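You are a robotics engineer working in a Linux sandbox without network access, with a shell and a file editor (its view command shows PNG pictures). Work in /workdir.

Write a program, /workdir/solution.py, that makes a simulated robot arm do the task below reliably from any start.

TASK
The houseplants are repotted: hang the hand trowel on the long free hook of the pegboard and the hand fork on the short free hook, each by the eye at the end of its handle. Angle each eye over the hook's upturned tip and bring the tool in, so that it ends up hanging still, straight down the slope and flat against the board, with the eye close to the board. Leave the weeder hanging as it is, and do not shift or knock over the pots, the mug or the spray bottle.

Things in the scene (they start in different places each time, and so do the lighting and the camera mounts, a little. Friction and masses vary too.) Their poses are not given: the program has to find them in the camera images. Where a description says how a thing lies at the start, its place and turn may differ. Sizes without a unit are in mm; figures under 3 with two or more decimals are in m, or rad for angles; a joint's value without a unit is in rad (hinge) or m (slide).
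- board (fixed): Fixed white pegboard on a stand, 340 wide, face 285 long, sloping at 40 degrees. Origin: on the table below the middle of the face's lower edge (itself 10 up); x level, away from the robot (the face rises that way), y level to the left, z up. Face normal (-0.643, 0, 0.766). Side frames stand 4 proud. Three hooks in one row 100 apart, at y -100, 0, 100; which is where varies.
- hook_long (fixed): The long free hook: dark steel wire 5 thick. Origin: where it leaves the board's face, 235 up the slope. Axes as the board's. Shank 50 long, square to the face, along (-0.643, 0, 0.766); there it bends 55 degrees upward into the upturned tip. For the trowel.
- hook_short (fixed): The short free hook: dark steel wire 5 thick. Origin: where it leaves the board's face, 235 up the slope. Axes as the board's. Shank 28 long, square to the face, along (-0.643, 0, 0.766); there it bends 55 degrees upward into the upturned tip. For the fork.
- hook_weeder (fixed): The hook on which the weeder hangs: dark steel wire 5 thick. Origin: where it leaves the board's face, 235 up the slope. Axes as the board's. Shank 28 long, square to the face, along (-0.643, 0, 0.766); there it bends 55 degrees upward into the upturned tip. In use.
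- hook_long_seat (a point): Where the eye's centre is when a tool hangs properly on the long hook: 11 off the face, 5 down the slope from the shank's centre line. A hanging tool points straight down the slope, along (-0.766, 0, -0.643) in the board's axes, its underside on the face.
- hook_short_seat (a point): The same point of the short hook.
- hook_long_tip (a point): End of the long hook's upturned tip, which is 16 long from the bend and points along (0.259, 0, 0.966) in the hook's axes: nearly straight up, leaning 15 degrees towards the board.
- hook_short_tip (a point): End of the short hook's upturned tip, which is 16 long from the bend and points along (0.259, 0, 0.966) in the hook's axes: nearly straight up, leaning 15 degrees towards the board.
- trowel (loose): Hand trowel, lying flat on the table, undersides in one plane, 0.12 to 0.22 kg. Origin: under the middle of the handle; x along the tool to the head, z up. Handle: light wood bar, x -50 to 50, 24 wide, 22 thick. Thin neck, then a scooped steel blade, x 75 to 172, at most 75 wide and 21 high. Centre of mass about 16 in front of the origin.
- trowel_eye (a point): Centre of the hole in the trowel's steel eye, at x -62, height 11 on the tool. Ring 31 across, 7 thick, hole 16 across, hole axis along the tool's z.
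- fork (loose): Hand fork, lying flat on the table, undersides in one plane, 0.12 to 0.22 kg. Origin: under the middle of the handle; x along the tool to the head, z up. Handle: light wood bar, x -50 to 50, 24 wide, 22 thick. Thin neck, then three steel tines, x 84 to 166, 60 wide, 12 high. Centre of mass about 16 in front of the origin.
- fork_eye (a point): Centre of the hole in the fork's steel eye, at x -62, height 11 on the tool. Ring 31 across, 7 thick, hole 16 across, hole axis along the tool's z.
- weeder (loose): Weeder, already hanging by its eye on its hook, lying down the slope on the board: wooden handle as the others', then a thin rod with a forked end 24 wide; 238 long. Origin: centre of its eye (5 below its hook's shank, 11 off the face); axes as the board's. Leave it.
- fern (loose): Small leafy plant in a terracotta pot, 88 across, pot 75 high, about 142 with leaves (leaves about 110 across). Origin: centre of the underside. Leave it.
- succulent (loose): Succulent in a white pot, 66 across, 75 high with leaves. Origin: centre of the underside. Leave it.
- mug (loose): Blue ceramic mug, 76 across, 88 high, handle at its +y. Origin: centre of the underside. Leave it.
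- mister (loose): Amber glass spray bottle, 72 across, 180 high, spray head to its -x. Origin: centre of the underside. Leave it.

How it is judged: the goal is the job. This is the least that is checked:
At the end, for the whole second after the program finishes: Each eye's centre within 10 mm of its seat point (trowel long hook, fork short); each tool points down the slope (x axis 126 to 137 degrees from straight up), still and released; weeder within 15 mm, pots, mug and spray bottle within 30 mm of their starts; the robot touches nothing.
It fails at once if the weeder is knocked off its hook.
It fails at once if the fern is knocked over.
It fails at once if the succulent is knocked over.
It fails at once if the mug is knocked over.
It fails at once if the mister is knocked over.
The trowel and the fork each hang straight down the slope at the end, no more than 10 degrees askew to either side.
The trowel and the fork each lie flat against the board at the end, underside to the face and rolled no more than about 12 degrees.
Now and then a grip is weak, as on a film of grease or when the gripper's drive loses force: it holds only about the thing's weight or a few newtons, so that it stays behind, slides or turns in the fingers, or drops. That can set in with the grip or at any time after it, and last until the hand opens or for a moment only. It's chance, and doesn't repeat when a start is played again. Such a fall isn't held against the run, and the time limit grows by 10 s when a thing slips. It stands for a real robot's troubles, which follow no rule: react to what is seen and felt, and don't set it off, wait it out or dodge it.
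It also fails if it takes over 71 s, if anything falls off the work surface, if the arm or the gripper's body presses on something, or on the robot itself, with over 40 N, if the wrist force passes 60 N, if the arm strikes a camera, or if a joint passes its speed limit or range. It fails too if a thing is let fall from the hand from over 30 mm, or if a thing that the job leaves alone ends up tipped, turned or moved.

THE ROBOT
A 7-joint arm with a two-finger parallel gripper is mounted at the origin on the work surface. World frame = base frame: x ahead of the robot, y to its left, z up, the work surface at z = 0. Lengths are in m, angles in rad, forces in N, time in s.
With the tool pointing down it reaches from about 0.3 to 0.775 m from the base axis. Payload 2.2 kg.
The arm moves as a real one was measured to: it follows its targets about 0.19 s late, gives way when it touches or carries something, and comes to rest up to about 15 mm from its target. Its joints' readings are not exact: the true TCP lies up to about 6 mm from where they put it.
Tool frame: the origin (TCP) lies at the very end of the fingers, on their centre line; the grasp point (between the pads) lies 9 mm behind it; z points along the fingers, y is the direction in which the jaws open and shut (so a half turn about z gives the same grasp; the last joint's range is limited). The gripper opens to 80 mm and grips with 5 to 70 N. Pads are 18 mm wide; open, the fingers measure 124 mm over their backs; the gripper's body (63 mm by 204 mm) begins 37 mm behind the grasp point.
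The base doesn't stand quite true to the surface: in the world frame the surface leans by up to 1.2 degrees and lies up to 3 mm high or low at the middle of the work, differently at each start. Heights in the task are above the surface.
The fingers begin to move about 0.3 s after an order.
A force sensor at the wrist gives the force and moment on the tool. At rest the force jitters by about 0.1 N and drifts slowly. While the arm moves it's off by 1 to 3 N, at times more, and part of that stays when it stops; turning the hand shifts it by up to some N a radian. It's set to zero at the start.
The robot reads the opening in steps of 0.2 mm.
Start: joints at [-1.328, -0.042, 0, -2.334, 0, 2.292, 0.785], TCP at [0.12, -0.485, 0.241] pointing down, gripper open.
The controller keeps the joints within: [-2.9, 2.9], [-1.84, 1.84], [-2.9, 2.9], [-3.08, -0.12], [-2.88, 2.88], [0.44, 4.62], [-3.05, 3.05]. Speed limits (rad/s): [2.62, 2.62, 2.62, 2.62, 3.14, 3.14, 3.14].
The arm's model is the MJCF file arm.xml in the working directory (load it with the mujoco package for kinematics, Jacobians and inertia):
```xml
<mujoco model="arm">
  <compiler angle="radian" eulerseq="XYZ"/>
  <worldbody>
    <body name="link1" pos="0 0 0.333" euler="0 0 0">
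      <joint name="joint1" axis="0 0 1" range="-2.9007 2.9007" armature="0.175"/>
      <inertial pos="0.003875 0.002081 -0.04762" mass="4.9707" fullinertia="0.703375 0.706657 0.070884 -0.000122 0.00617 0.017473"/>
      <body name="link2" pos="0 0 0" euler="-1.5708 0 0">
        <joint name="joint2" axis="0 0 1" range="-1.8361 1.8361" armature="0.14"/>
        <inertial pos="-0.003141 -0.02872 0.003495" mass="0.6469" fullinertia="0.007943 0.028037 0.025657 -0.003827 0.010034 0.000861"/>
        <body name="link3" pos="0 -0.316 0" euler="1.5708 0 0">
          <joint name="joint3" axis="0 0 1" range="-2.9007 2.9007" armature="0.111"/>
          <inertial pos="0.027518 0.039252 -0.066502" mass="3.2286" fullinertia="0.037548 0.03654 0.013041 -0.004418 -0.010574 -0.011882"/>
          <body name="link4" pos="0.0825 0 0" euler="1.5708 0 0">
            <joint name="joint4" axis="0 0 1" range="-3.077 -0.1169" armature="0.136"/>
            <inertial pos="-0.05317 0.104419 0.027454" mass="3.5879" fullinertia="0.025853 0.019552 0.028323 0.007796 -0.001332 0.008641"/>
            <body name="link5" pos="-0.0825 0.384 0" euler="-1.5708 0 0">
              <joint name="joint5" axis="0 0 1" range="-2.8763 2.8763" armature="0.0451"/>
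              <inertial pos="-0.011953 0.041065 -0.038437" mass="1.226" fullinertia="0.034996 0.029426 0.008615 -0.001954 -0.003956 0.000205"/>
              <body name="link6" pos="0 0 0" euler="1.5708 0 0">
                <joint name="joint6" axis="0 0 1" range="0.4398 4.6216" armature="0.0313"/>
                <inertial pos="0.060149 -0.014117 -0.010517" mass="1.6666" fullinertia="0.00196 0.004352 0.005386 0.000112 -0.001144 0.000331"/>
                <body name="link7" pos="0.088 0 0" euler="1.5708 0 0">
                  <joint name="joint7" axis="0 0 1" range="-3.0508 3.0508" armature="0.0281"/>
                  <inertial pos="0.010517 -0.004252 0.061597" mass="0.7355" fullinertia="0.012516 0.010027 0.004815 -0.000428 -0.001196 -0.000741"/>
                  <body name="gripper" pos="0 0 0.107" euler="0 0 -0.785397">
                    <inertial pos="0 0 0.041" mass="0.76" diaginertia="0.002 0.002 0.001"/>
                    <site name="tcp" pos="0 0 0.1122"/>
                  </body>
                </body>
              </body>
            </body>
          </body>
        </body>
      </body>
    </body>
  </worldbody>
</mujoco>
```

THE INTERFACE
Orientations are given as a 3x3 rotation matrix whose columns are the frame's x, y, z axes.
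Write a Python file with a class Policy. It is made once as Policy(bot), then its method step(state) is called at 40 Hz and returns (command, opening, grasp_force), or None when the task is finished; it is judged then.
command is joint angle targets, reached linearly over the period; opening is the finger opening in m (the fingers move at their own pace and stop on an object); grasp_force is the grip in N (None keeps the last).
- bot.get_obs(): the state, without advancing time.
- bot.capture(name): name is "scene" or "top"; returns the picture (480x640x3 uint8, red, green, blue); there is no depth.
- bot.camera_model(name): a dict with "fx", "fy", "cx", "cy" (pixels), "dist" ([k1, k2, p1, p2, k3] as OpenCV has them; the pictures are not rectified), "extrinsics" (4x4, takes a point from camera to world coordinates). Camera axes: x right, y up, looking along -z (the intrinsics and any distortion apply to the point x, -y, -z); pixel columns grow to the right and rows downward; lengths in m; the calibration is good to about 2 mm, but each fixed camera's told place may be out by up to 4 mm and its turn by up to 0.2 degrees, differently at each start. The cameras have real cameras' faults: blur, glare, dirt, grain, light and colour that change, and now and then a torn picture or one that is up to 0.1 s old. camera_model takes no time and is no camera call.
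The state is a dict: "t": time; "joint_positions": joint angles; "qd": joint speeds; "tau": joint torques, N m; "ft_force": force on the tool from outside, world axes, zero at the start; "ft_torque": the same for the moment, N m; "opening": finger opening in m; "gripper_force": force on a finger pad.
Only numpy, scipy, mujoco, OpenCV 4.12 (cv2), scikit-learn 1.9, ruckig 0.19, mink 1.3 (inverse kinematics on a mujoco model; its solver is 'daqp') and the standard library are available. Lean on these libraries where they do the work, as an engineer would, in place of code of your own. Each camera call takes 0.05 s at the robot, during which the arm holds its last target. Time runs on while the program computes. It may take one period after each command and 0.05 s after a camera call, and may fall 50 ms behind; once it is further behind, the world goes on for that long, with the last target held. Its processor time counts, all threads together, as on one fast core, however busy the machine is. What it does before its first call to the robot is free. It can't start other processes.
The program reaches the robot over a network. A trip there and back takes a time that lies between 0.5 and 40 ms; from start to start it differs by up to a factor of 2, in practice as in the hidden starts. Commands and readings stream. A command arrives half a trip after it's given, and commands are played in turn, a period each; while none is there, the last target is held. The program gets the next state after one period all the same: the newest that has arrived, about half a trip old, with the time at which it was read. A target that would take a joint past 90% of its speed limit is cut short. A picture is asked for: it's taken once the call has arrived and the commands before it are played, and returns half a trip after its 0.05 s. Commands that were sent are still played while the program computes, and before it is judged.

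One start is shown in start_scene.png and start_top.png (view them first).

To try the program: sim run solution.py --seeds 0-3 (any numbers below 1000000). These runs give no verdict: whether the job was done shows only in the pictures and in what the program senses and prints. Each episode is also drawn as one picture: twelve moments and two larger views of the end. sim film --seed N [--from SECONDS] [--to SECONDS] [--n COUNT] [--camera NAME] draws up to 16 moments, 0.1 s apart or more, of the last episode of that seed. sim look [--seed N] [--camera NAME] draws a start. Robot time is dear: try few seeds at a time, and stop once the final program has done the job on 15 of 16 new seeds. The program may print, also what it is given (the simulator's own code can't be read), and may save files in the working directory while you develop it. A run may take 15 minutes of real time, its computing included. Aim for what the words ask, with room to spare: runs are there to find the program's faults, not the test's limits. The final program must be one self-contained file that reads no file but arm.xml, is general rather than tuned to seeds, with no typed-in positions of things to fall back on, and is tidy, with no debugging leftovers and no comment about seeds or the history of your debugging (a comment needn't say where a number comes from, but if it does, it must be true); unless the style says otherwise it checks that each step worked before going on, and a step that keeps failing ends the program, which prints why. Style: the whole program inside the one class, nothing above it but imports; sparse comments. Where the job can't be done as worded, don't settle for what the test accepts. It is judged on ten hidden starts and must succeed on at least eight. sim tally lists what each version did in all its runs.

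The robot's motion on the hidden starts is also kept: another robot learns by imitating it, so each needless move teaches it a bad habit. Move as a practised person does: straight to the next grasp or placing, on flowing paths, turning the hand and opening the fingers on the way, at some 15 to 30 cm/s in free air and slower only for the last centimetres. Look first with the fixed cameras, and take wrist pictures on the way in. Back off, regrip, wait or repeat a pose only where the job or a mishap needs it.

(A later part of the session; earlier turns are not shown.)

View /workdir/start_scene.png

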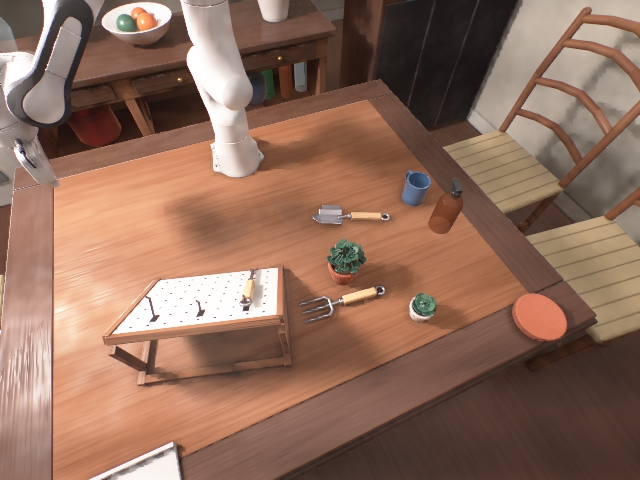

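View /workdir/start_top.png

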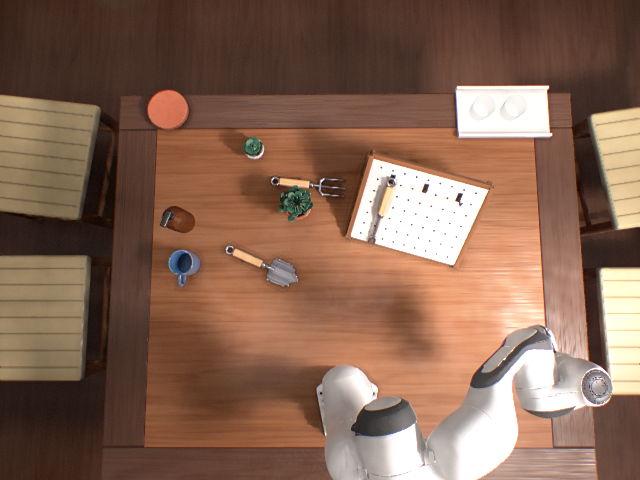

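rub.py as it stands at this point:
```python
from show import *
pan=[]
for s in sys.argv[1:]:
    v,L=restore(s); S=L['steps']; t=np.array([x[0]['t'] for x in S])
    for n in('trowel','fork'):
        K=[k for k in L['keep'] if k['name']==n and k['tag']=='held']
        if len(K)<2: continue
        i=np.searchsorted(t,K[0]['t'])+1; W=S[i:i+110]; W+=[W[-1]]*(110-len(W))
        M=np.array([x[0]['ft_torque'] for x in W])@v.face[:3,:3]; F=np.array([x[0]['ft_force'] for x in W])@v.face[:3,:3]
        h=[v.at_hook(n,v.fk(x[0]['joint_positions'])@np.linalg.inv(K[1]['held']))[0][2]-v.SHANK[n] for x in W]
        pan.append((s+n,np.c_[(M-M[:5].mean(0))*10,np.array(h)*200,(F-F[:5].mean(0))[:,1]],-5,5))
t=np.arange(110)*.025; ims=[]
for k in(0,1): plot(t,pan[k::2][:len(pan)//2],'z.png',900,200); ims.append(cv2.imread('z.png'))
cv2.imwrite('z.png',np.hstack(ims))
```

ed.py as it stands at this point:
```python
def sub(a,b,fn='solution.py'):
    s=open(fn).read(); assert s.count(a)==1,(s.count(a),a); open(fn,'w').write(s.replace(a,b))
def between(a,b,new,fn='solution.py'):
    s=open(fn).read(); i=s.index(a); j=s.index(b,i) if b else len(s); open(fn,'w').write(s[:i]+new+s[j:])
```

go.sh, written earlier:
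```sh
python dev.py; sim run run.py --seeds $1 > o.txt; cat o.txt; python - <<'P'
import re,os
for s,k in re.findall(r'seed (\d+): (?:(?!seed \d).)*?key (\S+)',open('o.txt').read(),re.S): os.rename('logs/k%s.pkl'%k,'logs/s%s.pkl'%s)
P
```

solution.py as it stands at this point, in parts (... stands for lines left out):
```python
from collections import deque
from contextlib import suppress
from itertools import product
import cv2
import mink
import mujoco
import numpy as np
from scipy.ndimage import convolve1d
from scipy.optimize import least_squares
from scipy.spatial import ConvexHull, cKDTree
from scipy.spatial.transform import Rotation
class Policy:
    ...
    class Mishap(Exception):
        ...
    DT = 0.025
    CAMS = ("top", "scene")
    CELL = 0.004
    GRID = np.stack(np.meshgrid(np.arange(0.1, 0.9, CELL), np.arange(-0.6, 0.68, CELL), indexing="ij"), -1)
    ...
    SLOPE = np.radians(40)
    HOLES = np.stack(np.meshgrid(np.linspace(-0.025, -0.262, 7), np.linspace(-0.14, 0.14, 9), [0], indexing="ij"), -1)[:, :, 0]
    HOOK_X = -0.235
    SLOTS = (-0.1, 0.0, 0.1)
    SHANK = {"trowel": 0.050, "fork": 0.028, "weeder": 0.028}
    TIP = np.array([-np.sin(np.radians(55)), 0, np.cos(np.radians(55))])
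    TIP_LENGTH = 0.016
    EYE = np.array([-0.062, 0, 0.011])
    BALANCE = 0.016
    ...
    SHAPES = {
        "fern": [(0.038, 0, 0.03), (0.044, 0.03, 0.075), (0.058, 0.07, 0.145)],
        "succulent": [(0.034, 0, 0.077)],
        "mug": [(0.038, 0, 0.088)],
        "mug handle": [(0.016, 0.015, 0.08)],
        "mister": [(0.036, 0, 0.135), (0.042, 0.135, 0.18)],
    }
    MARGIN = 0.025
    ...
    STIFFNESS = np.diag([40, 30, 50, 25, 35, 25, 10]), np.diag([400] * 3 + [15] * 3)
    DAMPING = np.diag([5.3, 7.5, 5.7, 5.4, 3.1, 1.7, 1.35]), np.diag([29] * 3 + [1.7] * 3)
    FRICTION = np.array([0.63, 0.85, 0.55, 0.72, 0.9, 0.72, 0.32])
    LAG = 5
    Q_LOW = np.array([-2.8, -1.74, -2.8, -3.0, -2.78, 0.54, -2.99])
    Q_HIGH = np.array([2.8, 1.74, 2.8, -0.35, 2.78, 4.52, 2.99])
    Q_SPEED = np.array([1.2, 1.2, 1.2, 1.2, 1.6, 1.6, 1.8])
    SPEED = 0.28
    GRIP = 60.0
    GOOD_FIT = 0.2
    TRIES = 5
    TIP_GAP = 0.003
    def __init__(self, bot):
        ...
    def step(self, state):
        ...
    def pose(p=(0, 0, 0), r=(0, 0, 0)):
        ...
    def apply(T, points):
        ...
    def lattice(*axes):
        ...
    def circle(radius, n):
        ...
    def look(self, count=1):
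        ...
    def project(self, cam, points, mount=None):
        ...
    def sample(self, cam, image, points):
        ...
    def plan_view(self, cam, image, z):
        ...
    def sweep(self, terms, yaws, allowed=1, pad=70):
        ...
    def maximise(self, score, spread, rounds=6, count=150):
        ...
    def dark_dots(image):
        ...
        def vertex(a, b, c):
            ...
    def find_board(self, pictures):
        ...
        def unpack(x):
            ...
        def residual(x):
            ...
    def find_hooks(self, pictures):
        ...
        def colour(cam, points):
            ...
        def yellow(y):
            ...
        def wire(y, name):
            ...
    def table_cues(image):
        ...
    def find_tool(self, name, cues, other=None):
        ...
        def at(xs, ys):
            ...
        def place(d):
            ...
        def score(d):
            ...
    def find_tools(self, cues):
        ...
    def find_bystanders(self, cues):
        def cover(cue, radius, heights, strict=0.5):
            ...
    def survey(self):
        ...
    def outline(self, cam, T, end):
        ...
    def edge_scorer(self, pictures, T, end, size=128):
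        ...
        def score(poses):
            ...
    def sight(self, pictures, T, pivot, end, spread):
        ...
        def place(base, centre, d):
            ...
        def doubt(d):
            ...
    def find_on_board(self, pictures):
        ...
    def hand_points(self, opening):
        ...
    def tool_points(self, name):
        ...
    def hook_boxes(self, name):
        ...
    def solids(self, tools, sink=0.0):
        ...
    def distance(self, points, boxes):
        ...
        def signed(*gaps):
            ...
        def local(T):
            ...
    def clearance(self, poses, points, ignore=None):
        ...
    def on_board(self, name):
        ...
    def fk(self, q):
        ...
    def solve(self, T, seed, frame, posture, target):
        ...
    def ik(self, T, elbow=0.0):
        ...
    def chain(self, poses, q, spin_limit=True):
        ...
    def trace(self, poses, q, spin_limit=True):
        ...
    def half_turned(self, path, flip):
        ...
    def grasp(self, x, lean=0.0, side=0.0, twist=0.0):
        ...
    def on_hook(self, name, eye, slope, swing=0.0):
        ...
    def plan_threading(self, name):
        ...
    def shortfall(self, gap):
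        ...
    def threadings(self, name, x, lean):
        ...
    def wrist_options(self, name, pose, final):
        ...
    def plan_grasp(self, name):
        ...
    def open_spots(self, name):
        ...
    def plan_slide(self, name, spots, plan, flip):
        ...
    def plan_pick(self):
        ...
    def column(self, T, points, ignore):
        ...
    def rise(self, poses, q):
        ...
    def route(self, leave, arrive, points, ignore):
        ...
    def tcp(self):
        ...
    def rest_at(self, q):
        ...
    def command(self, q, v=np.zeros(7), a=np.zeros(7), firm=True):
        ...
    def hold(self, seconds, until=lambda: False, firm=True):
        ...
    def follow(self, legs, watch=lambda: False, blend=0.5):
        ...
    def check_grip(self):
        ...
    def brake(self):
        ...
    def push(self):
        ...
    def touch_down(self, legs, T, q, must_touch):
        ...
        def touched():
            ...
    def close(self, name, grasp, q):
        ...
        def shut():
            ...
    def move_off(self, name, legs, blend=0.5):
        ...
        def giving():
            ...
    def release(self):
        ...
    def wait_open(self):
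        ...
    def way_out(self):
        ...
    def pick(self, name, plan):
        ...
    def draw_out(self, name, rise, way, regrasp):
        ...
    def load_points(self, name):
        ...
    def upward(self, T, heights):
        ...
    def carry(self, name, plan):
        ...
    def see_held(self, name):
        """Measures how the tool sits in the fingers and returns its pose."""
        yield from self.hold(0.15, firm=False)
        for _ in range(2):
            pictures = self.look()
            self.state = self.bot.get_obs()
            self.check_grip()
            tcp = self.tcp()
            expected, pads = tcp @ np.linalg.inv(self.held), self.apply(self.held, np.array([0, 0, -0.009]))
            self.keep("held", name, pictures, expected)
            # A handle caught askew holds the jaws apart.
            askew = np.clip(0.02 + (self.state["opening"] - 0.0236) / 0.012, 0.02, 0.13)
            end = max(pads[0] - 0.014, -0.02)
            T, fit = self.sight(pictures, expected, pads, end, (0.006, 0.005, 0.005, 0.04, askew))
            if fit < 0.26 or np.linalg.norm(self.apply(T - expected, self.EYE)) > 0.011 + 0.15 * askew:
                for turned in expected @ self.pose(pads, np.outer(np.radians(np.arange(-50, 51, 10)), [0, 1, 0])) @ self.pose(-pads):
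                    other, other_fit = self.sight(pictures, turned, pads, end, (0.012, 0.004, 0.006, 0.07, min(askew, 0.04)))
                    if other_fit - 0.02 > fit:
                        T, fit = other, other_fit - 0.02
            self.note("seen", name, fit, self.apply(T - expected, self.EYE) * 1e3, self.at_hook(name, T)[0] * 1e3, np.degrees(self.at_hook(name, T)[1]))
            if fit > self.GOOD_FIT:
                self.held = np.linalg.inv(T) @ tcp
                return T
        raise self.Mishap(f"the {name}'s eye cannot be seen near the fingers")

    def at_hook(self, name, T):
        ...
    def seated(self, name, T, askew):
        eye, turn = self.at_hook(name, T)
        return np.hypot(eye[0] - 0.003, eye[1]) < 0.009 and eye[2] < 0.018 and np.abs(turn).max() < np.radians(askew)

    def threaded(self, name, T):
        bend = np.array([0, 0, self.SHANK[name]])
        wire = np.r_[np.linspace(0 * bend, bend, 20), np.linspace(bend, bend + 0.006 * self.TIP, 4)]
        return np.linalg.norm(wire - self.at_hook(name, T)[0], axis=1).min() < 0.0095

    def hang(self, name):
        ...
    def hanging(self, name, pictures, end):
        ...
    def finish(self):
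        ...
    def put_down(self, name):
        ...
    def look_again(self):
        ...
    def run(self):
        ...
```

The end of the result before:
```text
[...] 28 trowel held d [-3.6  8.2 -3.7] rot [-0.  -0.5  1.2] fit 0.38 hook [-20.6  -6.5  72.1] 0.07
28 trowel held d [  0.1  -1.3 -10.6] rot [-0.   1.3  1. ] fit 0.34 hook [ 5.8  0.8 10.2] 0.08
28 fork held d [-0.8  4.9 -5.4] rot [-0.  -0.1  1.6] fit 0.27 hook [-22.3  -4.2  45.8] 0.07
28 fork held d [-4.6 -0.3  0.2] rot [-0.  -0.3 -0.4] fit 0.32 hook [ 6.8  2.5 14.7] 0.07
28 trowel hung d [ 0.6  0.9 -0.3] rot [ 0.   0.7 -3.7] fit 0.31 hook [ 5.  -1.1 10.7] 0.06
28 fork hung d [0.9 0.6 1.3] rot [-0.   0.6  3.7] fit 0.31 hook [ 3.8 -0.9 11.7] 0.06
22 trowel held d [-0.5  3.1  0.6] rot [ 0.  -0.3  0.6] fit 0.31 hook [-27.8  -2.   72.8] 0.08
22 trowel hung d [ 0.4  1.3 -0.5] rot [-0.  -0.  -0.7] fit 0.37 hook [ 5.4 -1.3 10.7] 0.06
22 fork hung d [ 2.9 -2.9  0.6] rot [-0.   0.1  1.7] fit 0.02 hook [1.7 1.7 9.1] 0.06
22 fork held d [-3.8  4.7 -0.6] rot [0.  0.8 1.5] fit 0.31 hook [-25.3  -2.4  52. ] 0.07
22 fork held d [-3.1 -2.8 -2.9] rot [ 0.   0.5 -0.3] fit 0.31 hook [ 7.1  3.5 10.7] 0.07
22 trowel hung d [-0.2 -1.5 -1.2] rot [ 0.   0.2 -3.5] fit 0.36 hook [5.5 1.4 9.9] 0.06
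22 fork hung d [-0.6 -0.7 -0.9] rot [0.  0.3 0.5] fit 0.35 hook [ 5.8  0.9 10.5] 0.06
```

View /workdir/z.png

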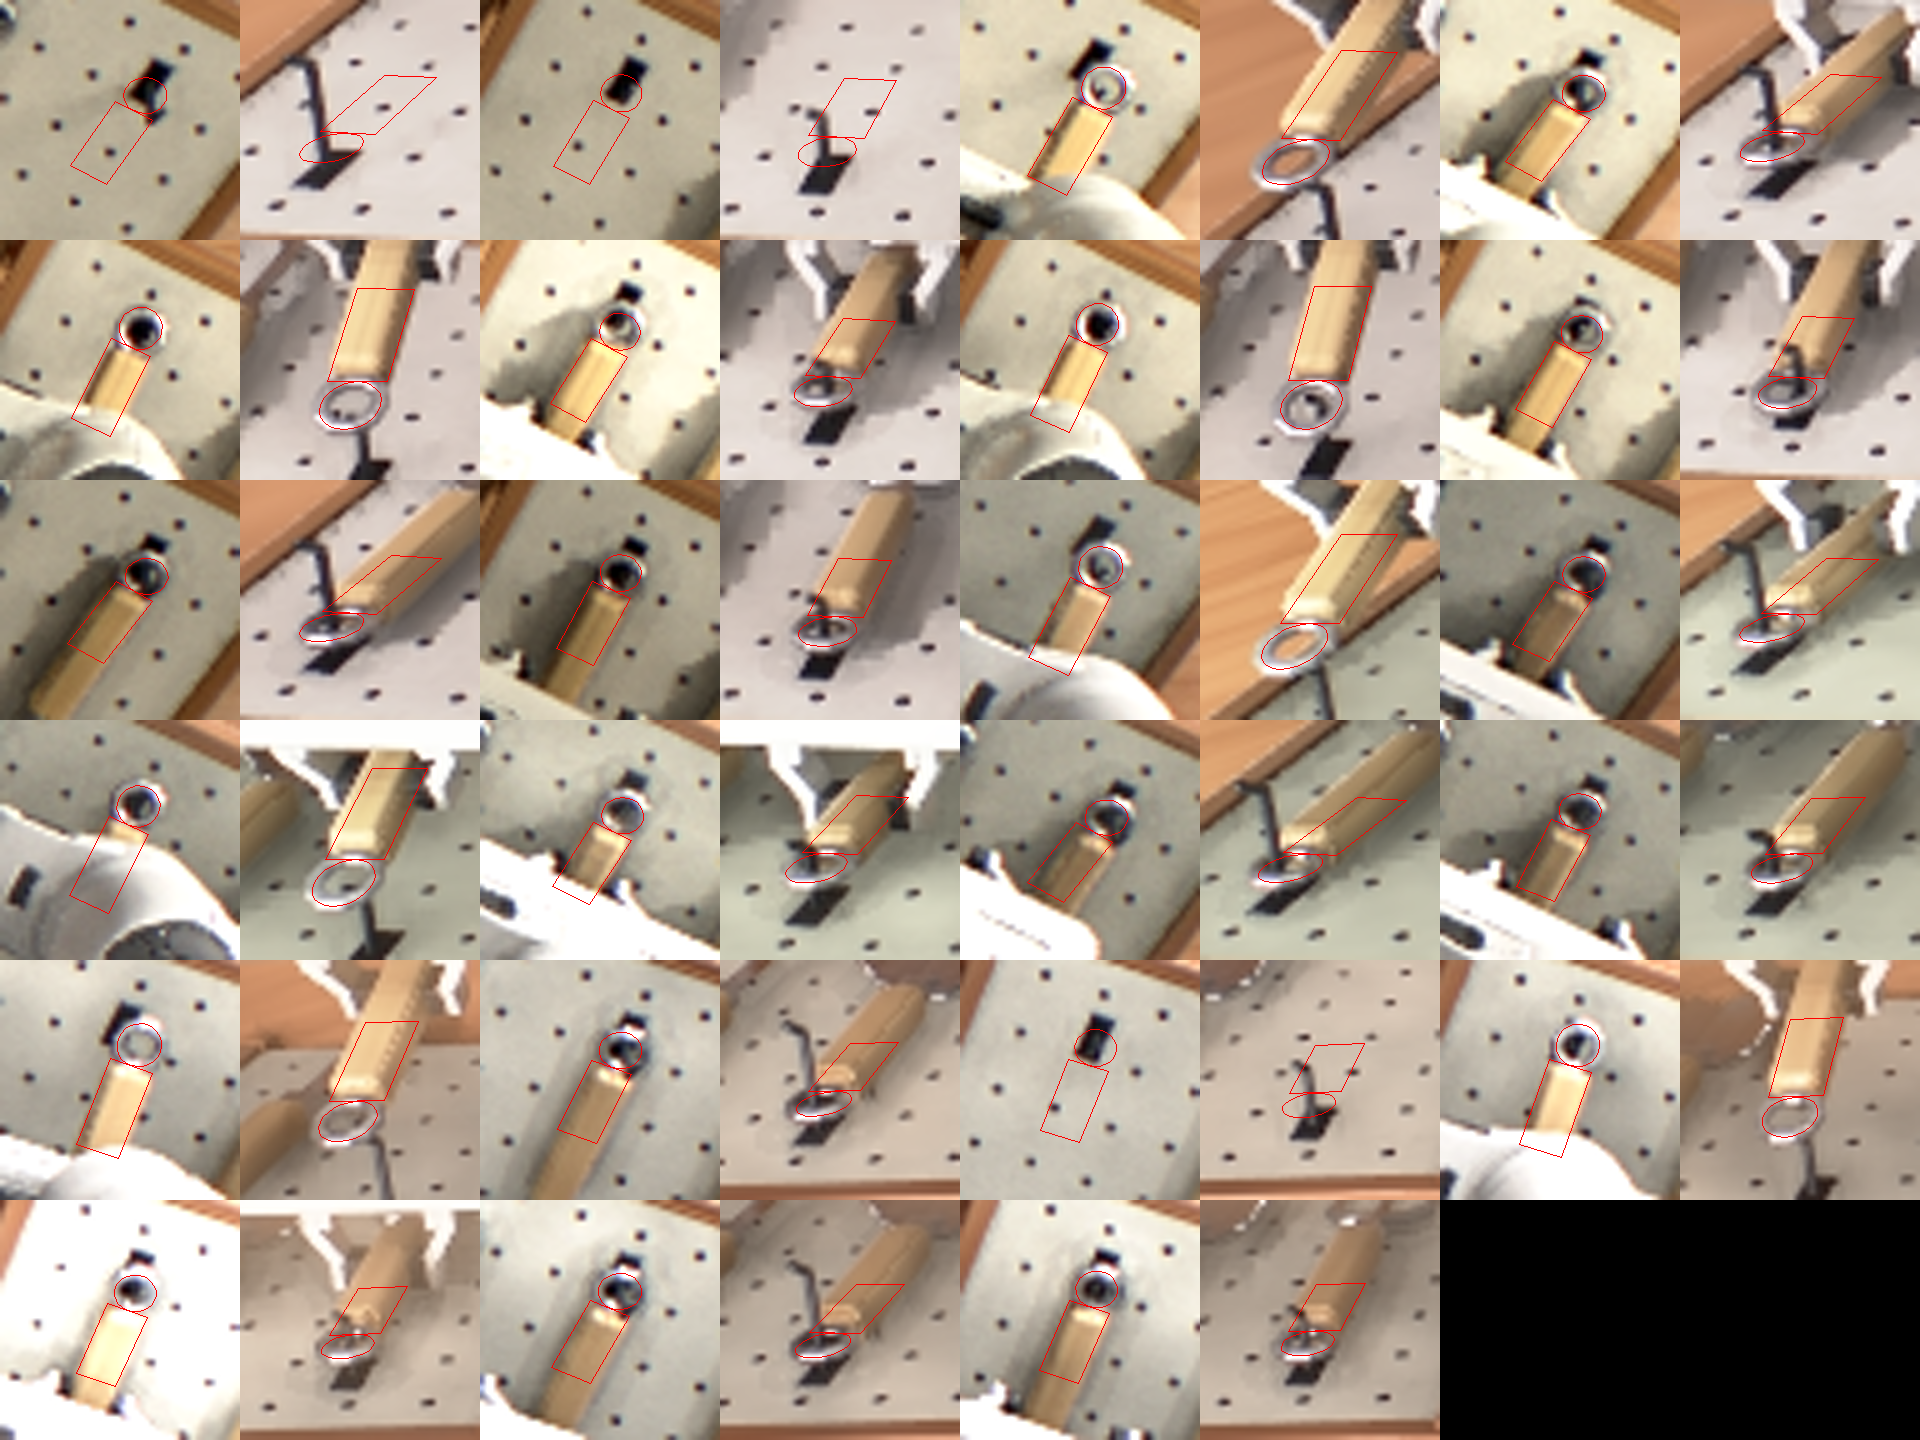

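```bash
cd /workdir; python rub.py 24 28; cp z.png z0.png; python - <<'E'
from ed import *
sub('np.hypot(eye[0] - 0.003, eye[1]) < 0.009 and','np.hypot(eye[0] - 0.003, eye[1]) < 0.012 and')
sub('''        wire = np.r_[np.linspace(0 * bend, bend, 20), np.linspace(bend, bend + 0.006 * self.TIP, 4)]
        return np.linalg.norm(wire - self.at_hook(name, T)[0], axis=1).min() < 0.0095''','''        wire = np.r_[np.linspace([0.003, 0, 0.008], bend, 20), [bend + 0.003 * self.TIP]]
        return np.linalg.norm(wire - self.at_hook(name, T)[0], axis=1).min() < 0.011''')
sub('if other_fit - 0.02 > fit:\n                        T, fit = other, other_fit - 0.02','if other_fit > max(fit + 0.02, 0.27):\n                        T, fit = other, other_fit')
E
export OMP_NUM_THREADS=1; FAULT="{21:('drop','np.hypot(e[0]+.03,e[1])<.15'),34:('drop','np.hypot(e[0]+.03,e[1])<.13'),18:('turn','T[2,3]>.12',.6,.0005),27:('turn','T[2,3]>.12',.6,0)}" bash go.sh 18,21,27,34
```

View /workdir/z0.png

```text
seed 18: ran (38.06 s, 0.67 s of it while the program computed)
  peaks (forces smoothed over 0.04 s; joint_speed as a share of its limit): {'wrist_N': 13.27, 'joint_speed': 0.44}
  printed:
    0.00 grasp fork -0.012 0.0 0.0 0.0 0.933 0.933 0.027
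    4.77 touch [-0.5  1.2  1.6]
    5.54 closed 23.634 59.549
    5.69 regrip
    6.97 closed 23.634 59.969
    INJECT 7.9917 [ 0.20796493 -0.3108432   0.14192142]
    9.5 s: the tool slipped from the fingers
    12.27 hung trowel 0.032 [ 6.5 -0.6  8.2] [-0.   0.   1.5]
    12.27 hung fork 0.029 [ 4.9 -1.8 12.7] [-0.  -0.1  1.1]
    12.27 grasp fork 0.016 0.0 0.0 0.0 0.0 0.0 0.1
    16.06 touch [-0.2  1.   0.3]
    16.83 closed 23.634 59.872
    19.18 seen fork 0.292 [ 2.1  4.1 -1.5] [-28.1  -3.2  49.4] [ -0.1 -21.9   0. ]
    21.59 seen fork 0.331 [-2.9 -0.6  0.9] [ 2.8  1.9 13.9] [ 0.1  0.7 -0.2]
    21.62 grasp trowel 0.044 24.0 0.0 0.0 2.33 2.33 0.025
    26.79 touch [-0.9  0.7 -0.1]
    27.57 closed 23.634 59.945
    32.11 seen trowel 0.325 [-0.5  1.2 -0.5] [-28.6   1.8  70.4] [ -0.  -21.3   0.5]
    35.08 seen trowel 0.315 [-2.4  2.6 -3.8] [ 7.9 -0.1 11.2] [-0.1 -0.3 -0.6]
    36.58 hung fork 0.329 [11.8 -1.2 10.4] [-0.  -0.2 -0.8]
    36.58 hung trowel 0.336 [ 8.8 -0.1  9.6] [-0.  -0.1 -2.3]
    Both tools are hanging.
    key 0.316775
seed 21: ran (36.33 s, 0.97 s of it while the program computed)
  peaks (forces smoothed over 0.04 s; joint_speed as a share of its limit): {'wrist_N': 14.06, 'joint_speed': 0.57}
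  printed:
    0.00 grasp trowel 0.016 0.0 0.0 0.0 0.0 0.0 0.027
    5.17 touch [-0.2  1.  -1.1]
    5.95 closed 23.634 59.913
    INJECT 8.05 [-0.04295359 -0.14817783  0.08351818]
    9.2 s: the tool slipped from the fingers
    11.78 hung trowel 0.035 [ 5.6 -1.6 10.6] [-0.  -0.  -1.5]
    11.78 hung fork 0.037 [ 4.  -1.  11.4] [ 0.  -0.1  2.6]
    11.78 grasp trowel 0.016 0.0 0.0 0.0 0.0 0.0 0.041
    15.19 touch [-0.3 -0.1 -2. ]
    15.97 closed 23.634 59.997
    18.48 seen trowel 0.32 [-2.3  9.7 -3.1] [-21.5  -6.4  73.1] [  0.  -21.3  -0.4]
    21.21 seen trowel 0.338 [-3.4 -4.8 -1.1] [ 4.3  5.9 10.3] [-0.2  0.9 -0.6]
    21.23 grasp fork 0.016 0.0 0.0 0.0 0.0 0.0 0.046
    25.98 touch [-0.3 -0.1 -2.7]
    26.76 closed 23.634 59.963
    30.82 seen fork 0.346 [1.7 6.2 1.1] [-28.8  -4.9  51.4] [ -0.  -21.4   0.4]
    33.30 seen fork 0.341 [-2.2 -3.4 -0.3] [ 2.8  4.1 11.5] [-0.1  0.8 -0.4]
    34.80 hung trowel 0.348 [5.4 4.8 9.3] [ 0.   0.5 -3.1]
    34.80 hung fork 0.353 [ 5.9 -0.3 11.5] [0.  0.5 1.5]
    Both tools are hanging.
    key 0.382725
seed 27: ran (28.94 s, 0.63 s of it while the program computed)
  peaks (forces smoothed over 0.04 s; joint_speed as a share of its limit): {'wrist_N': 7.55, 'joint_speed': 0.58}
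  printed:
    0.00 grasp trowel 0.036 12.0 0.0 0.0 1.367 1.367 0.025
    5.94 touch [-1.1  0.1  0.2]
    6.74 closed 23.634 59.717
    INJECT 7.6667 [ 0.11364317 -0.15085854  0.06170327]
    10.43 seen trowel 0.361 [-1.9  1.3 -5.9] [-23.3  -2.5  66.5] [ -0.2 -21.1   1.1]
    13.23 seen trowel 0.349 [-1.8  0.5 -1.2] [ 5.5 -1.  11.8] [-0.1  0.2  0.4]
    13.26 grasp fork 0.044 12.0 0.0 0.0 1.855 1.855 0.022
    17.39 touch [-0.5 -0.4  0.2]
    18.19 closed 23.634 59.803
    23.27 seen fork 0.367 [-0.7  4.5 -3.2] [-26.5  -5.7  46.4] [ -0.2 -22.    1.1]
    25.86 seen fork 0.337 [-1.9  0.1 -0.8] [ 5.6 -0.7 11.9] [-0.  -0.1 -0. ]
    27.38 hung trowel 0.364 [ 4.9 -0.8 11.3] [-0.  -0.  -0.8]
    27.38 hung fork 0.362 [7.7 0.3 8.4] [-0.   0.3 -0.8]
    Both tools are hanging.
    key 0.312868
seed 34: ran (35.18 s, 0.98 s of it while the program computed)
  peaks (forces smoothed over 0.04 s; joint_speed as a share of its limit): {'wrist_N': 15.24, 'joint_speed': 0.44}
  printed:
    0.00 grasp trowel 0.016 0.0 0.0 0.0 0.0 0.0 0.056
    4.69 touch [-0.1  1.1 -2.9]
    5.47 closed 23.634 59.85
    INJECT 7.0667 [ 0.05436303 -0.09679878  0.08082342]
    8.2 s: the tool slipped from the fingers
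    11.12 hung trowel 0.051 [-1.8 -0.9  6. ] [ 0.  -0.4  3.2]
    11.12 hung fork 0.051 [ 4.9 -3.7 10.8] [ 0.   0.2 -3.1]
    11.12 grasp trowel 0.016 0.0 0.0 0.0 0.0 0.0 0.1
    14.58 touch [-0.1  0.2 -3.9]
    15.36 closed 23.634 59.795
    17.68 seen trowel 0.352 [0.9 2.3 2.5] [-32.9  -2.6  73.8] [  0.1 -21.3   0.1]
    20.15 blocked [-7.5  3.2  5.7]
    20.48 seen trowel 0.331 [-1.3 -3.3 -3.2] [ 5.   3.2 10.3] [-0.   1.3 -0.5]
    20.50 grasp fork 0.016 0.0 0.0 0.0 0.0 0.0 0.042
    25.12 touch [-0.6  0.1 -2.6]
    25.90 closed 23.634 60.0
    29.77 seen fork 0.331 [-4.1  2.8 -3.5] [-23.8   0.3  49.4] [  0.  -21.3   0.3]
    32.14 seen fork 0.375 [-1.6 -1.1  1.5] [ 3.8  1.3 13.6] [0.1 0.3 0.6]
    33.64 hung trowel 0.366 [ 5.7 -0.2 11.1] [ 0.   0.2 -0.6]
    33.64 hung fork 0.37 [ 4.3  0.8 11.9] [-0.   0.4  1.2]
    Both tools are hanging.
    key 0.342863
seed 18 drawn, picture: /workdir/pics/film_61_18.png
seed 21 drawn, picture: /workdir/pics/film_61_21.png
seed 27 drawn, picture: /workdir/pics/film_61_27.png
seed 34 drawn, picture: /workdir/pics/film_61_34.png
4 run
```

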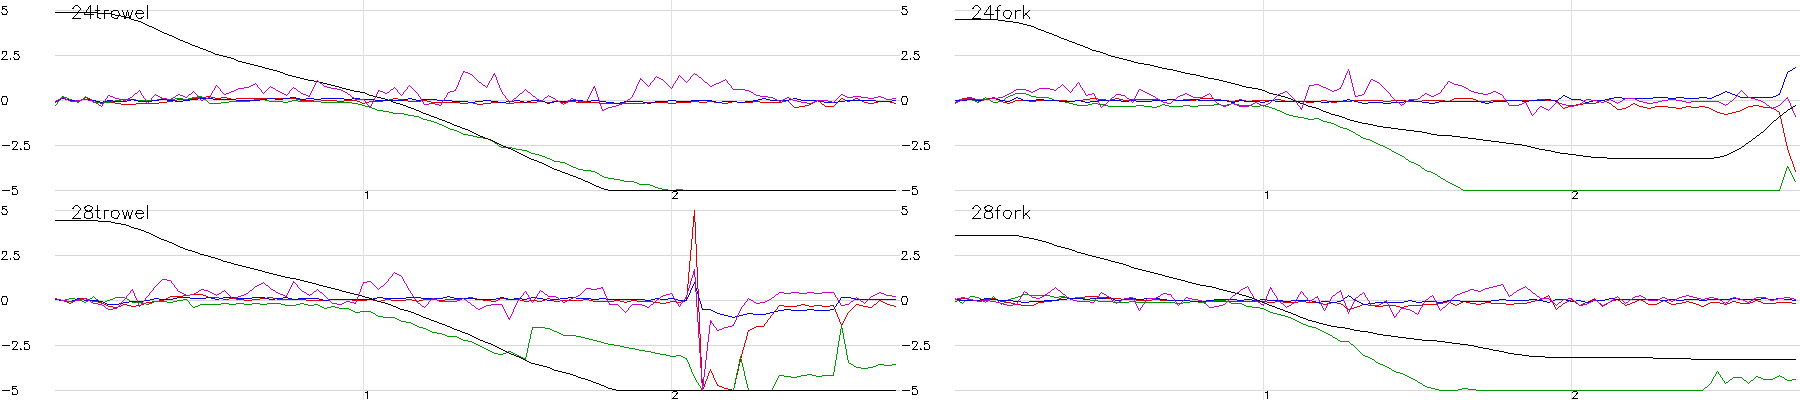

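```bash
cd /workdir && wc solution.py && sed -n 1,420p solution.py
```

```bash
cd /workdir && sed -n 421,820p solution.py
```

```bash
cd /workdir && sed -n '821,$p' solution.py; cat dev.py go.sh ed.py
```

```text
 1072  6769 58339 solution.py
from collections import deque
from contextlib import suppress
from itertools import product

import cv2
import mink
import mujoco
import numpy as np
from scipy.ndimage import convolve1d
from scipy.optimize import least_squares
from scipy.spatial import ConvexHull, cKDTree
from scipy.spatial.transform import Rotation


class Policy:
    """Hangs the trowel and the fork on their hooks. Poses are 4x4 matrices, lengths in m."""

    class Mishap(Exception):
        """A step did not work; it may be tried again."""

    DT = 0.025
    CAMS = ("top", "scene")
    CELL = 0.004
    GRID = np.stack(np.meshgrid(np.arange(0.1, 0.9, CELL), np.arange(-0.6, 0.68, CELL), indexing="ij"), -1)

    # Face frame: x down the slope, z out of the face, so a hanging tool has its axes.
    SLOPE = np.radians(40)
    HOLES = np.stack(np.meshgrid(np.linspace(-0.025, -0.262, 7), np.linspace(-0.14, 0.14, 9), [0], indexing="ij"), -1)[:, :, 0]
    HOOK_X = -0.235
    SLOTS = (-0.1, 0.0, 0.1)
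    SHANK = {"trowel": 0.050, "fork": 0.028, "weeder": 0.028}
    TIP = np.array([-np.sin(np.radians(55)), 0, np.cos(np.radians(55))])
    TIP_LENGTH = 0.016
    EYE = np.array([-0.062, 0, 0.011])
    BALANCE = 0.016

    # Stacks of upright cylinders: radius, bottom, top.
    SHAPES = {
        "fern": [(0.038, 0, 0.03), (0.044, 0.03, 0.075), (0.058, 0.07, 0.145)],
        "succulent": [(0.034, 0, 0.077)],
        "mug": [(0.038, 0, 0.088)],
        "mug handle": [(0.016, 0.015, 0.08)],
        "mister": [(0.036, 0, 0.135), (0.042, 0.135, 0.18)],
    }
    MARGIN = 0.025

    # Impedance, friction and delay of the arm, fitted to a recorded motion.
    STIFFNESS = np.diag([40, 30, 50, 25, 35, 25, 10]), np.diag([400] * 3 + [15] * 3)
    DAMPING = np.diag([5.3, 7.5, 5.7, 5.4, 3.1, 1.7, 1.35]), np.diag([29] * 3 + [1.7] * 3)
    FRICTION = np.array([0.63, 0.85, 0.55, 0.72, 0.9, 0.72, 0.32])
    LAG = 5
    Q_LOW = np.array([-2.8, -1.74, -2.8, -3.0, -2.78, 0.54, -2.99])
    Q_HIGH = np.array([2.8, 1.74, 2.8, -0.35, 2.78, 4.52, 2.99])
    Q_SPEED = np.array([1.2, 1.2, 1.2, 1.2, 1.6, 1.6, 1.8])
    SPEED = 0.28
    GRIP = 60.0
    GOOD_FIT = 0.2
    TRIES = 5
    TIP_GAP = 0.003

    def __init__(self, bot):
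        cv2.setNumThreads(1)
        self.bot = bot
        self.model = mujoco.MjModel.from_xml_path("arm.xml")
        self.data = mujoco.MjData(self.model)
        self.config = mink.Configuration(self.model)
        self.exact = mink.FrameTask("tcp", "site", position_cost=1.0, orientation_cost=0.3, lm_damping=0.02)
        self.posture = mink.PostureTask(self.model, cost=[0, 0, 0.003, 0, 0.002, 0, 0])
        # Along a path the hand may roll a little, which spares the wrist fast swings near its singularity.
        self.loose = mink.FrameTask("tcp", "site", position_cost=1.0, orientation_cost=[0.05, 0.2, 0.2])
        self.calm = mink.PostureTask(self.model, cost=0.01)
        self.rng = np.random.default_rng(0)
        self.table = np.eye(4)
        self.lying = {}
        self.hung = []
        self.held = self.picked_at = None
        self.opening = 0.08
        self.trim = np.zeros(7)
        self.forces = deque(maxlen=40)
        self.cam = {c: bot.camera_model(c) for c in self.CAMS}
        self.state = bot.get_obs()
        self.rest_at(self.state["joint_positions"])
        self.job = self.run()

    def step(self, state):
        self.state = state
        self.forces.append(state["ft_force"])
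        return next(self.job, None)

    # ---- geometry ----

    @staticmethod
    def pose(p=(0, 0, 0), r=(0, 0, 0)):
        """One pose, or many, from positions and rotation vectors."""
        p, r = np.broadcast_arrays(np.asarray(p, float), np.asarray(r, float))
        T = np.zeros(p.shape[:-1] + (4, 4))
        T[..., :3, :3] = Rotation.from_rotvec(r.reshape(-1, 3).copy()).as_matrix().reshape(p.shape + (3,))
        T[..., :3, 3], T[..., 3, 3] = p, 1
        return T

    @staticmethod
    def apply(T, points):
        turned = points @ np.swapaxes(T[..., :3, :3], -1, -2)
        return turned + (T[:3, 3] if T.ndim == 2 else T[..., None, :3, 3])

    @staticmethod
    def lattice(*axes):
        return np.array(list(product(*axes)), float)

    @staticmethod
    def circle(radius, n):
        a = np.arange(n) * 2 * np.pi / n
        return radius * np.c_[np.cos(a), np.sin(a), 0 * a]

    # ---- vision ----

    def look(self, count=1):
        return {c: np.median([self.bot.capture(c) for _ in range(count)], 0).astype("f4") for c in self.CAMS}

    def project(self, cam, points, mount=None):
        m = self.cam[cam]
        mount = m["extrinsics"] if mount is None else mount
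        p = (points - mount[:3, 3]) @ mount[:3, :3]
        x, y = -p[..., 0] / p[..., 2], p[..., 1] / p[..., 2]
        r = x * x + y * y
        k = 1 + r * (m["dist"][0] + r * m["dist"][1])
        return np.stack([m["fx"] * x * k + m["cx"], m["fy"] * y * k + m["cy"]], -1)

    def sample(self, cam, image, points):
        uv = self.project(cam, points).astype("f4")
        return cv2.remap(image, uv if uv.ndim == 3 else uv[None], None, cv2.INTER_LINEAR)

    def plan_view(self, cam, image, z):
        """The picture as a map of the plane z above the table."""
        corners = np.float32([(0, 0), (0, 300), (190, 300), (190, 0)])
        points = np.c_[self.GRID[0, 0] + corners * self.CELL, np.full(4, z)]
        uv = self.project(cam, self.apply(self.table, points)).astype("f4")
        H = cv2.getPerspectiveTransform(corners[:, ::-1].copy(), uv)
        return cv2.warpPerspective(image, H, self.GRID.shape[1::-1], flags=cv2.INTER_LINEAR | cv2.WARP_INVERSE_MAP)

    def sweep(self, terms, yaws, allowed=1, pad=70):
        """The place and turn at which patterns of points collect most from their maps."""
        n, m = self.GRID.shape[:2]
        terms = [(np.pad(view.astype("f4"), pad), points[:, :2]) for view, points in terms]
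        best = (-np.inf,)
        for yaw in yaws:
            c, s = np.cos(yaw), np.sin(yaw)
            total = np.zeros((n, m), "f4")
            for view, points in terms:
                for i, j in np.rint(points @ [[c, s], [-s, c]] / self.CELL).astype(int) + pad:
                    total += view[i:i + n, j:j + m]
            total *= allowed
            best = max(best, (total.max(), *self.GRID.reshape(-1, 2)[total.argmax()], yaw))
        return np.array(best[1:])

    def maximise(self, score, spread, rounds=6, count=150):
        """Cross-entropy search around zero."""
        mean, cov = np.zeros(len(spread)), np.diag(np.square(spread))
        for _ in range(rounds):
            x = self.rng.multivariate_normal(mean, cov, count)
            x[0] = mean
            elite = x[np.argsort(-score(x))[:count // 8]]
            mean, cov = elite.mean(0), 0.85 * np.cov(elite.T) + 0.15 * cov
        return mean, score(mean[None])[0]

    @staticmethod
    def dark_dots(image):
        g = cv2.GaussianBlur(image @ np.float32([0.25, 0.45, 0.3]), None, 0.9)
        xx, yy, xy = (cv2.Sobel(g, -1, a, b, ksize=3) for a, b in ((2, 0), (0, 2), (1, 1)))
        white = cv2.medianBlur(image[..., 2].astype("u1"), 9)
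        blob = ((xx + yy) / 2 - np.hypot((xx - yy) / 2, xy)) * (white > 0.5 * np.percentile(white[::4, ::4], 99))
        v, u = np.array(np.nonzero(((blob == cv2.dilate(blob, np.ones((5, 5)))) & (blob > 0))[1:-1, 1:-1])) + 1
        keep = np.argsort(-blob[v, u])[:160]
        v, u = v[keep], u[keep]

        def vertex(a, b, c):
            return np.clip((a - c) / (2 * (a - 2 * b + c) + 1e-6), -0.5, 0.5)

        return np.c_[u + vertex(g[v, u - 1], g[v, u], g[v, u + 1]), v + vertex(g[v - 1, u], g[v, u], g[v + 1, u])]

    def find_board(self, pictures):
        """Fits the board, the table's lean and both camera mounts to the peg holes."""
        face = self.pose((0, 0, 0.01), (0, -self.SLOPE, 0)) @ self.pose(r=(0, 0, np.pi))
        rows, holes = self.apply(face, self.HOLES), self.HOLES.reshape(-1, 3)
        dots = {c: self.dark_dots(pictures[c]) for c in self.CAMS}
        votes = {}
        for c in self.CAMS:
            marks = np.zeros(pictures[c].shape[:2], "f4")
            marks[tuple(np.rint(dots[c][:, ::-1]).astype(int).T)] = 40
            votes[c] = np.minimum(cv2.GaussianBlur(marks, None, 2.5), 1)
        terms = [(sum(self.plan_view(c, votes[c], row[0, 2]) for c in self.CAMS), row) for row in rows]
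        x = guess = np.r_[self.sweep(terms, np.radians(np.arange(-90, 90, 2.5))), np.zeros(15)]
        sigma = np.r_[1, 1, 1, 0.002, 0.01, 0.01, ([0.002] * 3 + [0.0015] * 3) * 2]

        def unpack(x):
            lean, place, *mounts = self.pose([(0.5, 0, x[3]), (x[0] - 0.5, x[1], 0), x[6:9], x[12:15]],
                                             [(x[4], x[5], 0), (0, 0, x[2]), x[9:12], x[15:18]])
            return lean, lean @ place @ face, {c: self.cam[c]["extrinsics"] @ d for c, d in zip(self.CAMS, mounts)}

        def residual(x):
            _, board, mounts = unpack(x)
            e = np.concatenate([self.project(c, self.apply(board, p), mounts[c]) - uv for c, (p, uv) in pairs.items()])
            e = e.ravel() / 0.3
            return np.r_[e / (1 + (e / 2) ** 2) ** 0.25, (x - guess) / sigma]

        for slack, gate in ((6, 3.0), (0, 1.2)):
            _, board, mounts = unpack(x)
            shifts, pairs = self.lattice(*[range(-slack, slack + 1)] * 2), {}
            for c in self.CAMS:
                uv = self.project(c, self.apply(board, holes), mounts[c])
                gap, index = cKDTree(dots[c]).query(uv + shifts[:, None], distance_upper_bound=gate)
                k = np.minimum(gap, gate).sum(1).argmin()
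                pairs[c] = holes[gap[k] < gate], dots[c][index[k][gap[k] < gate]]
            if sum(len(p) for p, _ in pairs.values()) < 45:
                raise self.Mishap("the pegboard was not found")
            x = least_squares(residual, x, x_scale=0.01, method="lm", ftol=1e-3).x
        lean, self.face, mounts = unpack(x)
        self.table = lean @ self.pose((-0.5, 0, 0))
        self.cam = {c: dict(self.cam[c], extrinsics=mounts[c]) for c in self.CAMS}

    def find_hooks(self, pictures):
        """The weeder's slot shows a yellow handle; of the other two, one has the longer wire."""
        def colour(cam, points):
            return np.log(self.sample(cam, pictures[cam], self.apply(self.face, points))[0] + 12)

        def yellow(y):
            handle = self.lattice(np.linspace(-0.2, -0.13, 8), [y], [0.02])
            return sum((colour(c, handle) @ [0.5, 0.5, -1]).mean() for c in self.CAMS)

        def wire(y, name):
            bend = np.array([self.HOOK_X, y, self.SHANK[name]])
            line = np.r_[bend + np.outer([0, 4, 8, 12, 15], self.TIP) / 1e3, bend - self.lattice([0], [0], [0.004, 0.008])]
            around = np.median([colour("scene", line + d).mean(1) for d in self.circle(0.014, 8)], 0)
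            return (around - colour("scene", line).mean(1)).mean()

        a, b, weeder = sorted(self.SLOTS, key=yellow)
        if wire(a, "trowel") + wire(b, "fork") < wire(b, "trowel") + wire(a, "fork"):
            a, b = b, a
        if min(wire(a, "trowel"), wire(b, "fork")) < 0.05:
            raise self.Mishap("the free hooks were not found")
        self.slot = {"trowel": a, "fork": b, "weeder": weeder}

    @staticmethod
    def table_cues(image):
        """Maps of how much each pixel stands out from the wood around it, by kind of thing."""
        red, green, blue = cv2.split(cv2.log(cv2.GaussianBlur(image, None, 0.7) + 12))
        raw = cv2.merge([blue - red, green - red, green - 4.3])
        wood = cv2.medianBlur(np.clip(raw[2::4, 2::4] * 80 + 128, 0, 255).astype("u1"), 25)
        cool, pale, light = cv2.split(raw - cv2.resize((wood.astype("f4") - 128) / 80, image.shape[1::-1]))
        leaf = np.clip(np.minimum(green - red + 0.02, green - blue) / 0.1, 0, 1)
        dark = np.clip(-light / 0.4, 0, 1)
        return {"leaf": leaf,
                "steel": np.clip(cool / 0.35, -0.3, 1) * (1 - np.clip(2 * leaf - 1, 0, 1)),
                "handle": np.clip(light / 0.25, -0.5, 1),
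                "blue": np.clip(np.minimum((blue - red + 0.08) / 0.2, cool / 0.15), 0, 1) * (1 - leaf),
                "amber": dark * np.clip(0.3 - pale / 0.15, 0, 1),
                "black": dark * np.clip(cool / 0.2, 0, 1) * (1 - leaf)}

    def find_tool(self, name, cues, other=None):
        """Quality of fit and pose of a tool lying on the table, away from the pose other."""
        def at(xs, ys):
            return self.lattice(xs, ys, [0]) / 1e3

        eye = self.EYE * [1, 1, 0]
        if name == "fork":
            head, gaps = at([102, 120, 140, 158], [-26.5, 0, 26.5]), np.r_[at([105, 122, 140, 157], [-13, 13]), at([110, 150], [-41, 41])]
        else:
            head, gaps = np.r_[at([88, 110, 135], [-27, -13, 13, 27]), at([150, 163], [0])], np.r_[at([90, 115, 140], [-47, 47]), at([166], [-24, 24]), at([184], [0])]
        parts = [("steel", 0.011, 0.45, np.r_[self.circle(0.012, 8)[1:] + eye, at([56, 66], [0])]),
                 ("steel", 0.011, -0.45, np.r_[self.circle(0.023, 8)[2:7] + eye, at([-30, 0, 30, 62], [-22, 22]), at([-40, -15, 15, 42], [0])]),
                 ("steel", 0.011, 0.55, head), ("steel", 0.011, -0.55, gaps),
                 ("handle", 0.016, 0.35, at([-42, -14, 14, 42], [-6, 6])),
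                 ("handle", 0.016, -0.35, at([-42, -14, 14, 42], [-20, 20]))]
        terms = [(sum(self.plan_view(c, cues[c][cue], z) for c in self.CAMS) * weight / len(p), p) for cue, z, weight, p in parts]
        allowed = 1 if other is None else np.linalg.norm(self.GRID - other[:2, 3], axis=-1) > 0.03
        x, y, yaw = self.sweep(terms, np.radians(np.arange(0, 360, 5)), allowed)
        rough = self.table @ self.pose((x, y, 0), (0, 0, yaw))

        def place(d):
            return rough @ self.pose(d * [1, 1, 0], d * [0, 0, 1])

        def score(d):
            T = place(d)
            return sum(weight * self.sample(c, cues[c][cue], self.apply(T, p + [0, 0, z])).mean(1)
                       for cue, z, weight, p in parts for c in self.CAMS) / 2

        d, fit = self.maximise(score, [0.003, 0.003, 0.03], rounds=4, count=100)
        self.note("tool", name, fit)
        return fit, place(d)

    def find_tools(self, cues):
        found = {name: self.find_tool(name, cues) for name in ("trowel", "fork") if name not in self.hung}
        if len(found) == 2:
            worse, better = sorted(found, key=lambda name: found[name][0])
            if np.linalg.norm((found[worse][1] - found[better][1])[:3, 3]) < 0.03:
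                found[worse] = self.find_tool(worse, cues, found[better][1])
        return found

    def find_bystanders(self, cues):
        def cover(cue, radius, heights, strict=0.5):
            k = round(radius / self.CELL)
            disc = cv2.getStructuringElement(cv2.MORPH_ELLIPSE, (2 * k + 1,) * 2).astype("f4")
            views = []
            for c in self.CAMS:
                stack = sum(self.plan_view(c, cues[c][cue], z) for z in heights) / len(heights)
                views.append(cv2.filter2D(stack, -1, disc / disc.sum()) - 0.5 * cv2.blur(stack, (6 * k + 1,) * 2))
            return (1 - strict) * sum(views) / 2 + strict * np.minimum(*views)

        self.things = {}
        points = self.apply(self.table, np.dstack([self.GRID, np.full(self.GRID.shape[:2], 0.01)])).reshape(-1, 3)
        free = self.distance(points, self.solids(self.lying)).reshape(self.GRID.shape[:2]) > 0.02
        scores = {"fern": cover("leaf", 0.048, [0.115], strict=0),
                  "succulent": cover("leaf", 0.028, [0.062]),
                  "mug": cover("blue", 0.036, [0.005, 0.045, 0.085]),
                  "mister": cover("amber", 0.034, [0.005, 0.06, 0.115]) + 0.6 * cover("black", 0.014, [0.165])}
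        for name, score in scores.items():
            score = score * free
            self.things[name] = self.GRID.reshape(-1, 2)[score.argmax()]
            free &= np.linalg.norm(self.GRID - self.things[name], axis=-1) > self.SHAPES[name][0][0] + 0.035
            self.note("thing", name, score.max(), (score * free).max())
            if score.max() < 0.08:
                raise self.Mishap(f"the {name} was not found")
        around = self.circle(0.054, 36)
        handle = np.stack([around * k + [*self.things["mug"], z] for k, z in ((1, 0.072), (1.15, 0.06), (1.15, 0.04), (1, 0.025))])
        blue = np.prod([self.sample(c, cues[c]["blue"], self.apply(self.table, handle)).mean(0) + 0.05 for c in self.CAMS], 0)
        self.things["mug handle"] = self.things["mug"] + around[blue.argmax(), :2]

    def survey(self):
        pictures = self.background = self.look(3)
        self.find_board(pictures)
        self.find_hooks(pictures)
        cues = {c: self.table_cues(pictures[c]) for c in self.CAMS}
        for name, (fit, T) in self.find_tools(cues).items():
            if fit < 0.6:
                raise self.Mishap(f"the {name} was not found")
            self.lying[name] = T
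        self.find_bystanders(cues)

    def outline(self, cam, T, end):
        """Points on the visible edges of a tool's eye and of its handle up to x = end, with directions and weights."""
        view = self.apply(np.linalg.inv(T), self.cam[cam]["extrinsics"][:3, 3])
        view /= np.linalg.norm(view)
        spokes = self.circle(1, 24)[3:-2]
        along = np.cross([0, 0, 1], spokes)
        across = np.cross(along, view)
        across /= np.linalg.norm(across, axis=1)[:, None]
        edges = [(self.EYE + 0.0118 * spokes + sign * 0.0036 * across, along, 1) for sign in (-1, 1)]
        for sy, sz in product((-1, 1), repeat=2):
            seen = int(sy * view[1] > 0) + int(sz * view[2] > 0)
            if seen:
                edges.append((self.lattice(np.linspace(-0.047, end, 13), [0.0115 * sy], [0.011 + 0.0105 * sz]), [1, 0, 0], 1 / seen ** 2))
        edges.append((self.lattice([-0.0495], [-0.009, -0.006, 0.006, 0.009], [0.021]), [0, 1, 0], 0.5))
        return (np.concatenate([p for p, _, _ in edges]), np.concatenate([np.broadcast_to(d, p.shape) for p, d, _ in edges]),
                np.concatenate([np.full(len(p), w) for p, _, w in edges]))

    def edge_scorer(self, pictures, T, end, size=128):
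        """A function that rates poses near T by the edges, new since the survey, that lie under their outlines."""
        angles, layers = np.arange(12) * np.pi / 12, []
        for c in self.CAMS:
            centre = np.rint(self.project(c, self.apply(T, self.EYE / 2)))
            now, before = (cv2.GaussianBlur(cv2.log(cv2.getRectSubPix(p[c].astype("u1"), (size + 1,) * 2, tuple(centre)) + np.float32(25)), None, 0.6)
                           for p in (pictures, self.background))
            strength = []
            for image in (now, now - before):
                gx, gy = cv2.Sobel(image, -1, 1, 0, ksize=3), cv2.Sobel(image, -1, 0, 1, ksize=3)
                # Changes of hue count for more than changes of brightness, which shadows also make.
                gx, gy = (g @ np.float32([[0.33, 1], [0.33, 0], [0.33, -1]]) for g in (gx, gy))
                xx, xy, yy = (gx * gx).sum(-1), (gx * gy).sum(-1), (gy * gy).sum(-1)
                cos, sin = (f(2 * angles).astype("f4")[:, None, None] for f in (np.cos, np.sin))
                strength.append(np.sqrt(np.maximum((xx + yy) / 2 + (yy - xx) / 2 * cos - xy * sin, 0)))
            edge = np.minimum(*strength)
            edge /= edge + np.float32(0.6)
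            edge -= 0.6 * np.roll(edge, 6, 0)
            points, along, weight = self.outline(c, T, end)
            du, dv = (self.project(c, self.apply(T, points + 0.001 * along)) - self.project(c, self.apply(T, points))).T
            layer = np.rint(np.arctan2(dv, du) / angles[1]) % 12
            layers.append((c, edge.reshape(-1, size + 1), centre - size / 2, points, np.outer(layer, [0, size + 1]), weight / weight.sum()))

        def score(poses):
            total = 0
            for c, edge, corner, points, offset, weight in layers:
                uv = np.clip(self.project(c, self.apply(poses, points)) - corner, 0, size) + offset
                total += cv2.remap(edge, uv.astype("f4"), None, cv2.INTER_LINEAR) @ weight
            return total / len(layers)

        return score

    def sight(self, pictures, T, pivot, end, spread):
        """Pose and fit of a tool expected at T, give or take spread: x, y, z, and pitch and yaw about the pivot."""
        scorer, spread = self.edge_scorer(pictures, T, end), np.array(spread)

        def place(base, centre, d):
            return base @ self.pose(d[..., :3] + centre, d[..., [3, 3, 4]] * [0, 1, 1]) @ self.pose(-centre)

        def doubt(d):
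            return 0.004 * np.square(d / spread).sum(1)

        steps = np.array([0.003, 0.003, 0.003, 1, 0.06])
        grid = self.lattice(*[np.arange(-n, n + 1) for n in np.rint(2 * spread / steps)]) * steps
        start = grid[(scorer(place(T, pivot, grid)) - doubt(grid)).argmax()]
        rough = place(T, pivot, start)
        d = self.maximise(lambda d: scorer(place(rough, self.EYE, d)) - doubt(d * [0.5, 0.5, 0.5, 1, 1] + start * [0, 0, 0, 0, 1]),
                          [0.0018, 0.0018, 0.0025, spread[3], 0.04], rounds=5, count=120)[0]
        T = place(rough, self.EYE, d)
        return T, scorer(T[None])[0]

    def find_on_board(self, pictures):
        """Pose and fit of a loose tool that rests on the board, its head perhaps on the table."""
        eyes = self.lattice(np.arange(-0.26, -0.03, 0.0035), np.arange(-0.17, 0.17, 0.0035), [0.011])
        for name in self.hung + ["weeder"]:
            eyes = eyes[np.abs(eyes[:, 1] - self.slot[name]) > 0.02]
        best = (-np.inf,)
        for yaw in np.radians(np.arange(-84, 85, 12)):
            poses = self.face @ self.pose(eyes, (0, 0, yaw))
            in_table = np.linalg.inv(self.table) @ poses
            lying, propped = -in_table[:, 2, 0], (in_table[:, 2, 3] - 0.011) / 0.232
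            pitch = np.arcsin(np.minimum(propped, lying)) - np.arcsin(lying)
            poses = poses @ self.pose(r=np.outer(pitch, [0, 1, 0])) @ self.pose(-self.EYE)
            middle = self.face @ self.pose((-0.13, 0, 0.011), (0, 0, yaw)) @ self.pose(-self.EYE / 2)
            fits = self.edge_scorer(pictures, middle, 0.047, size=256)(poses)
```

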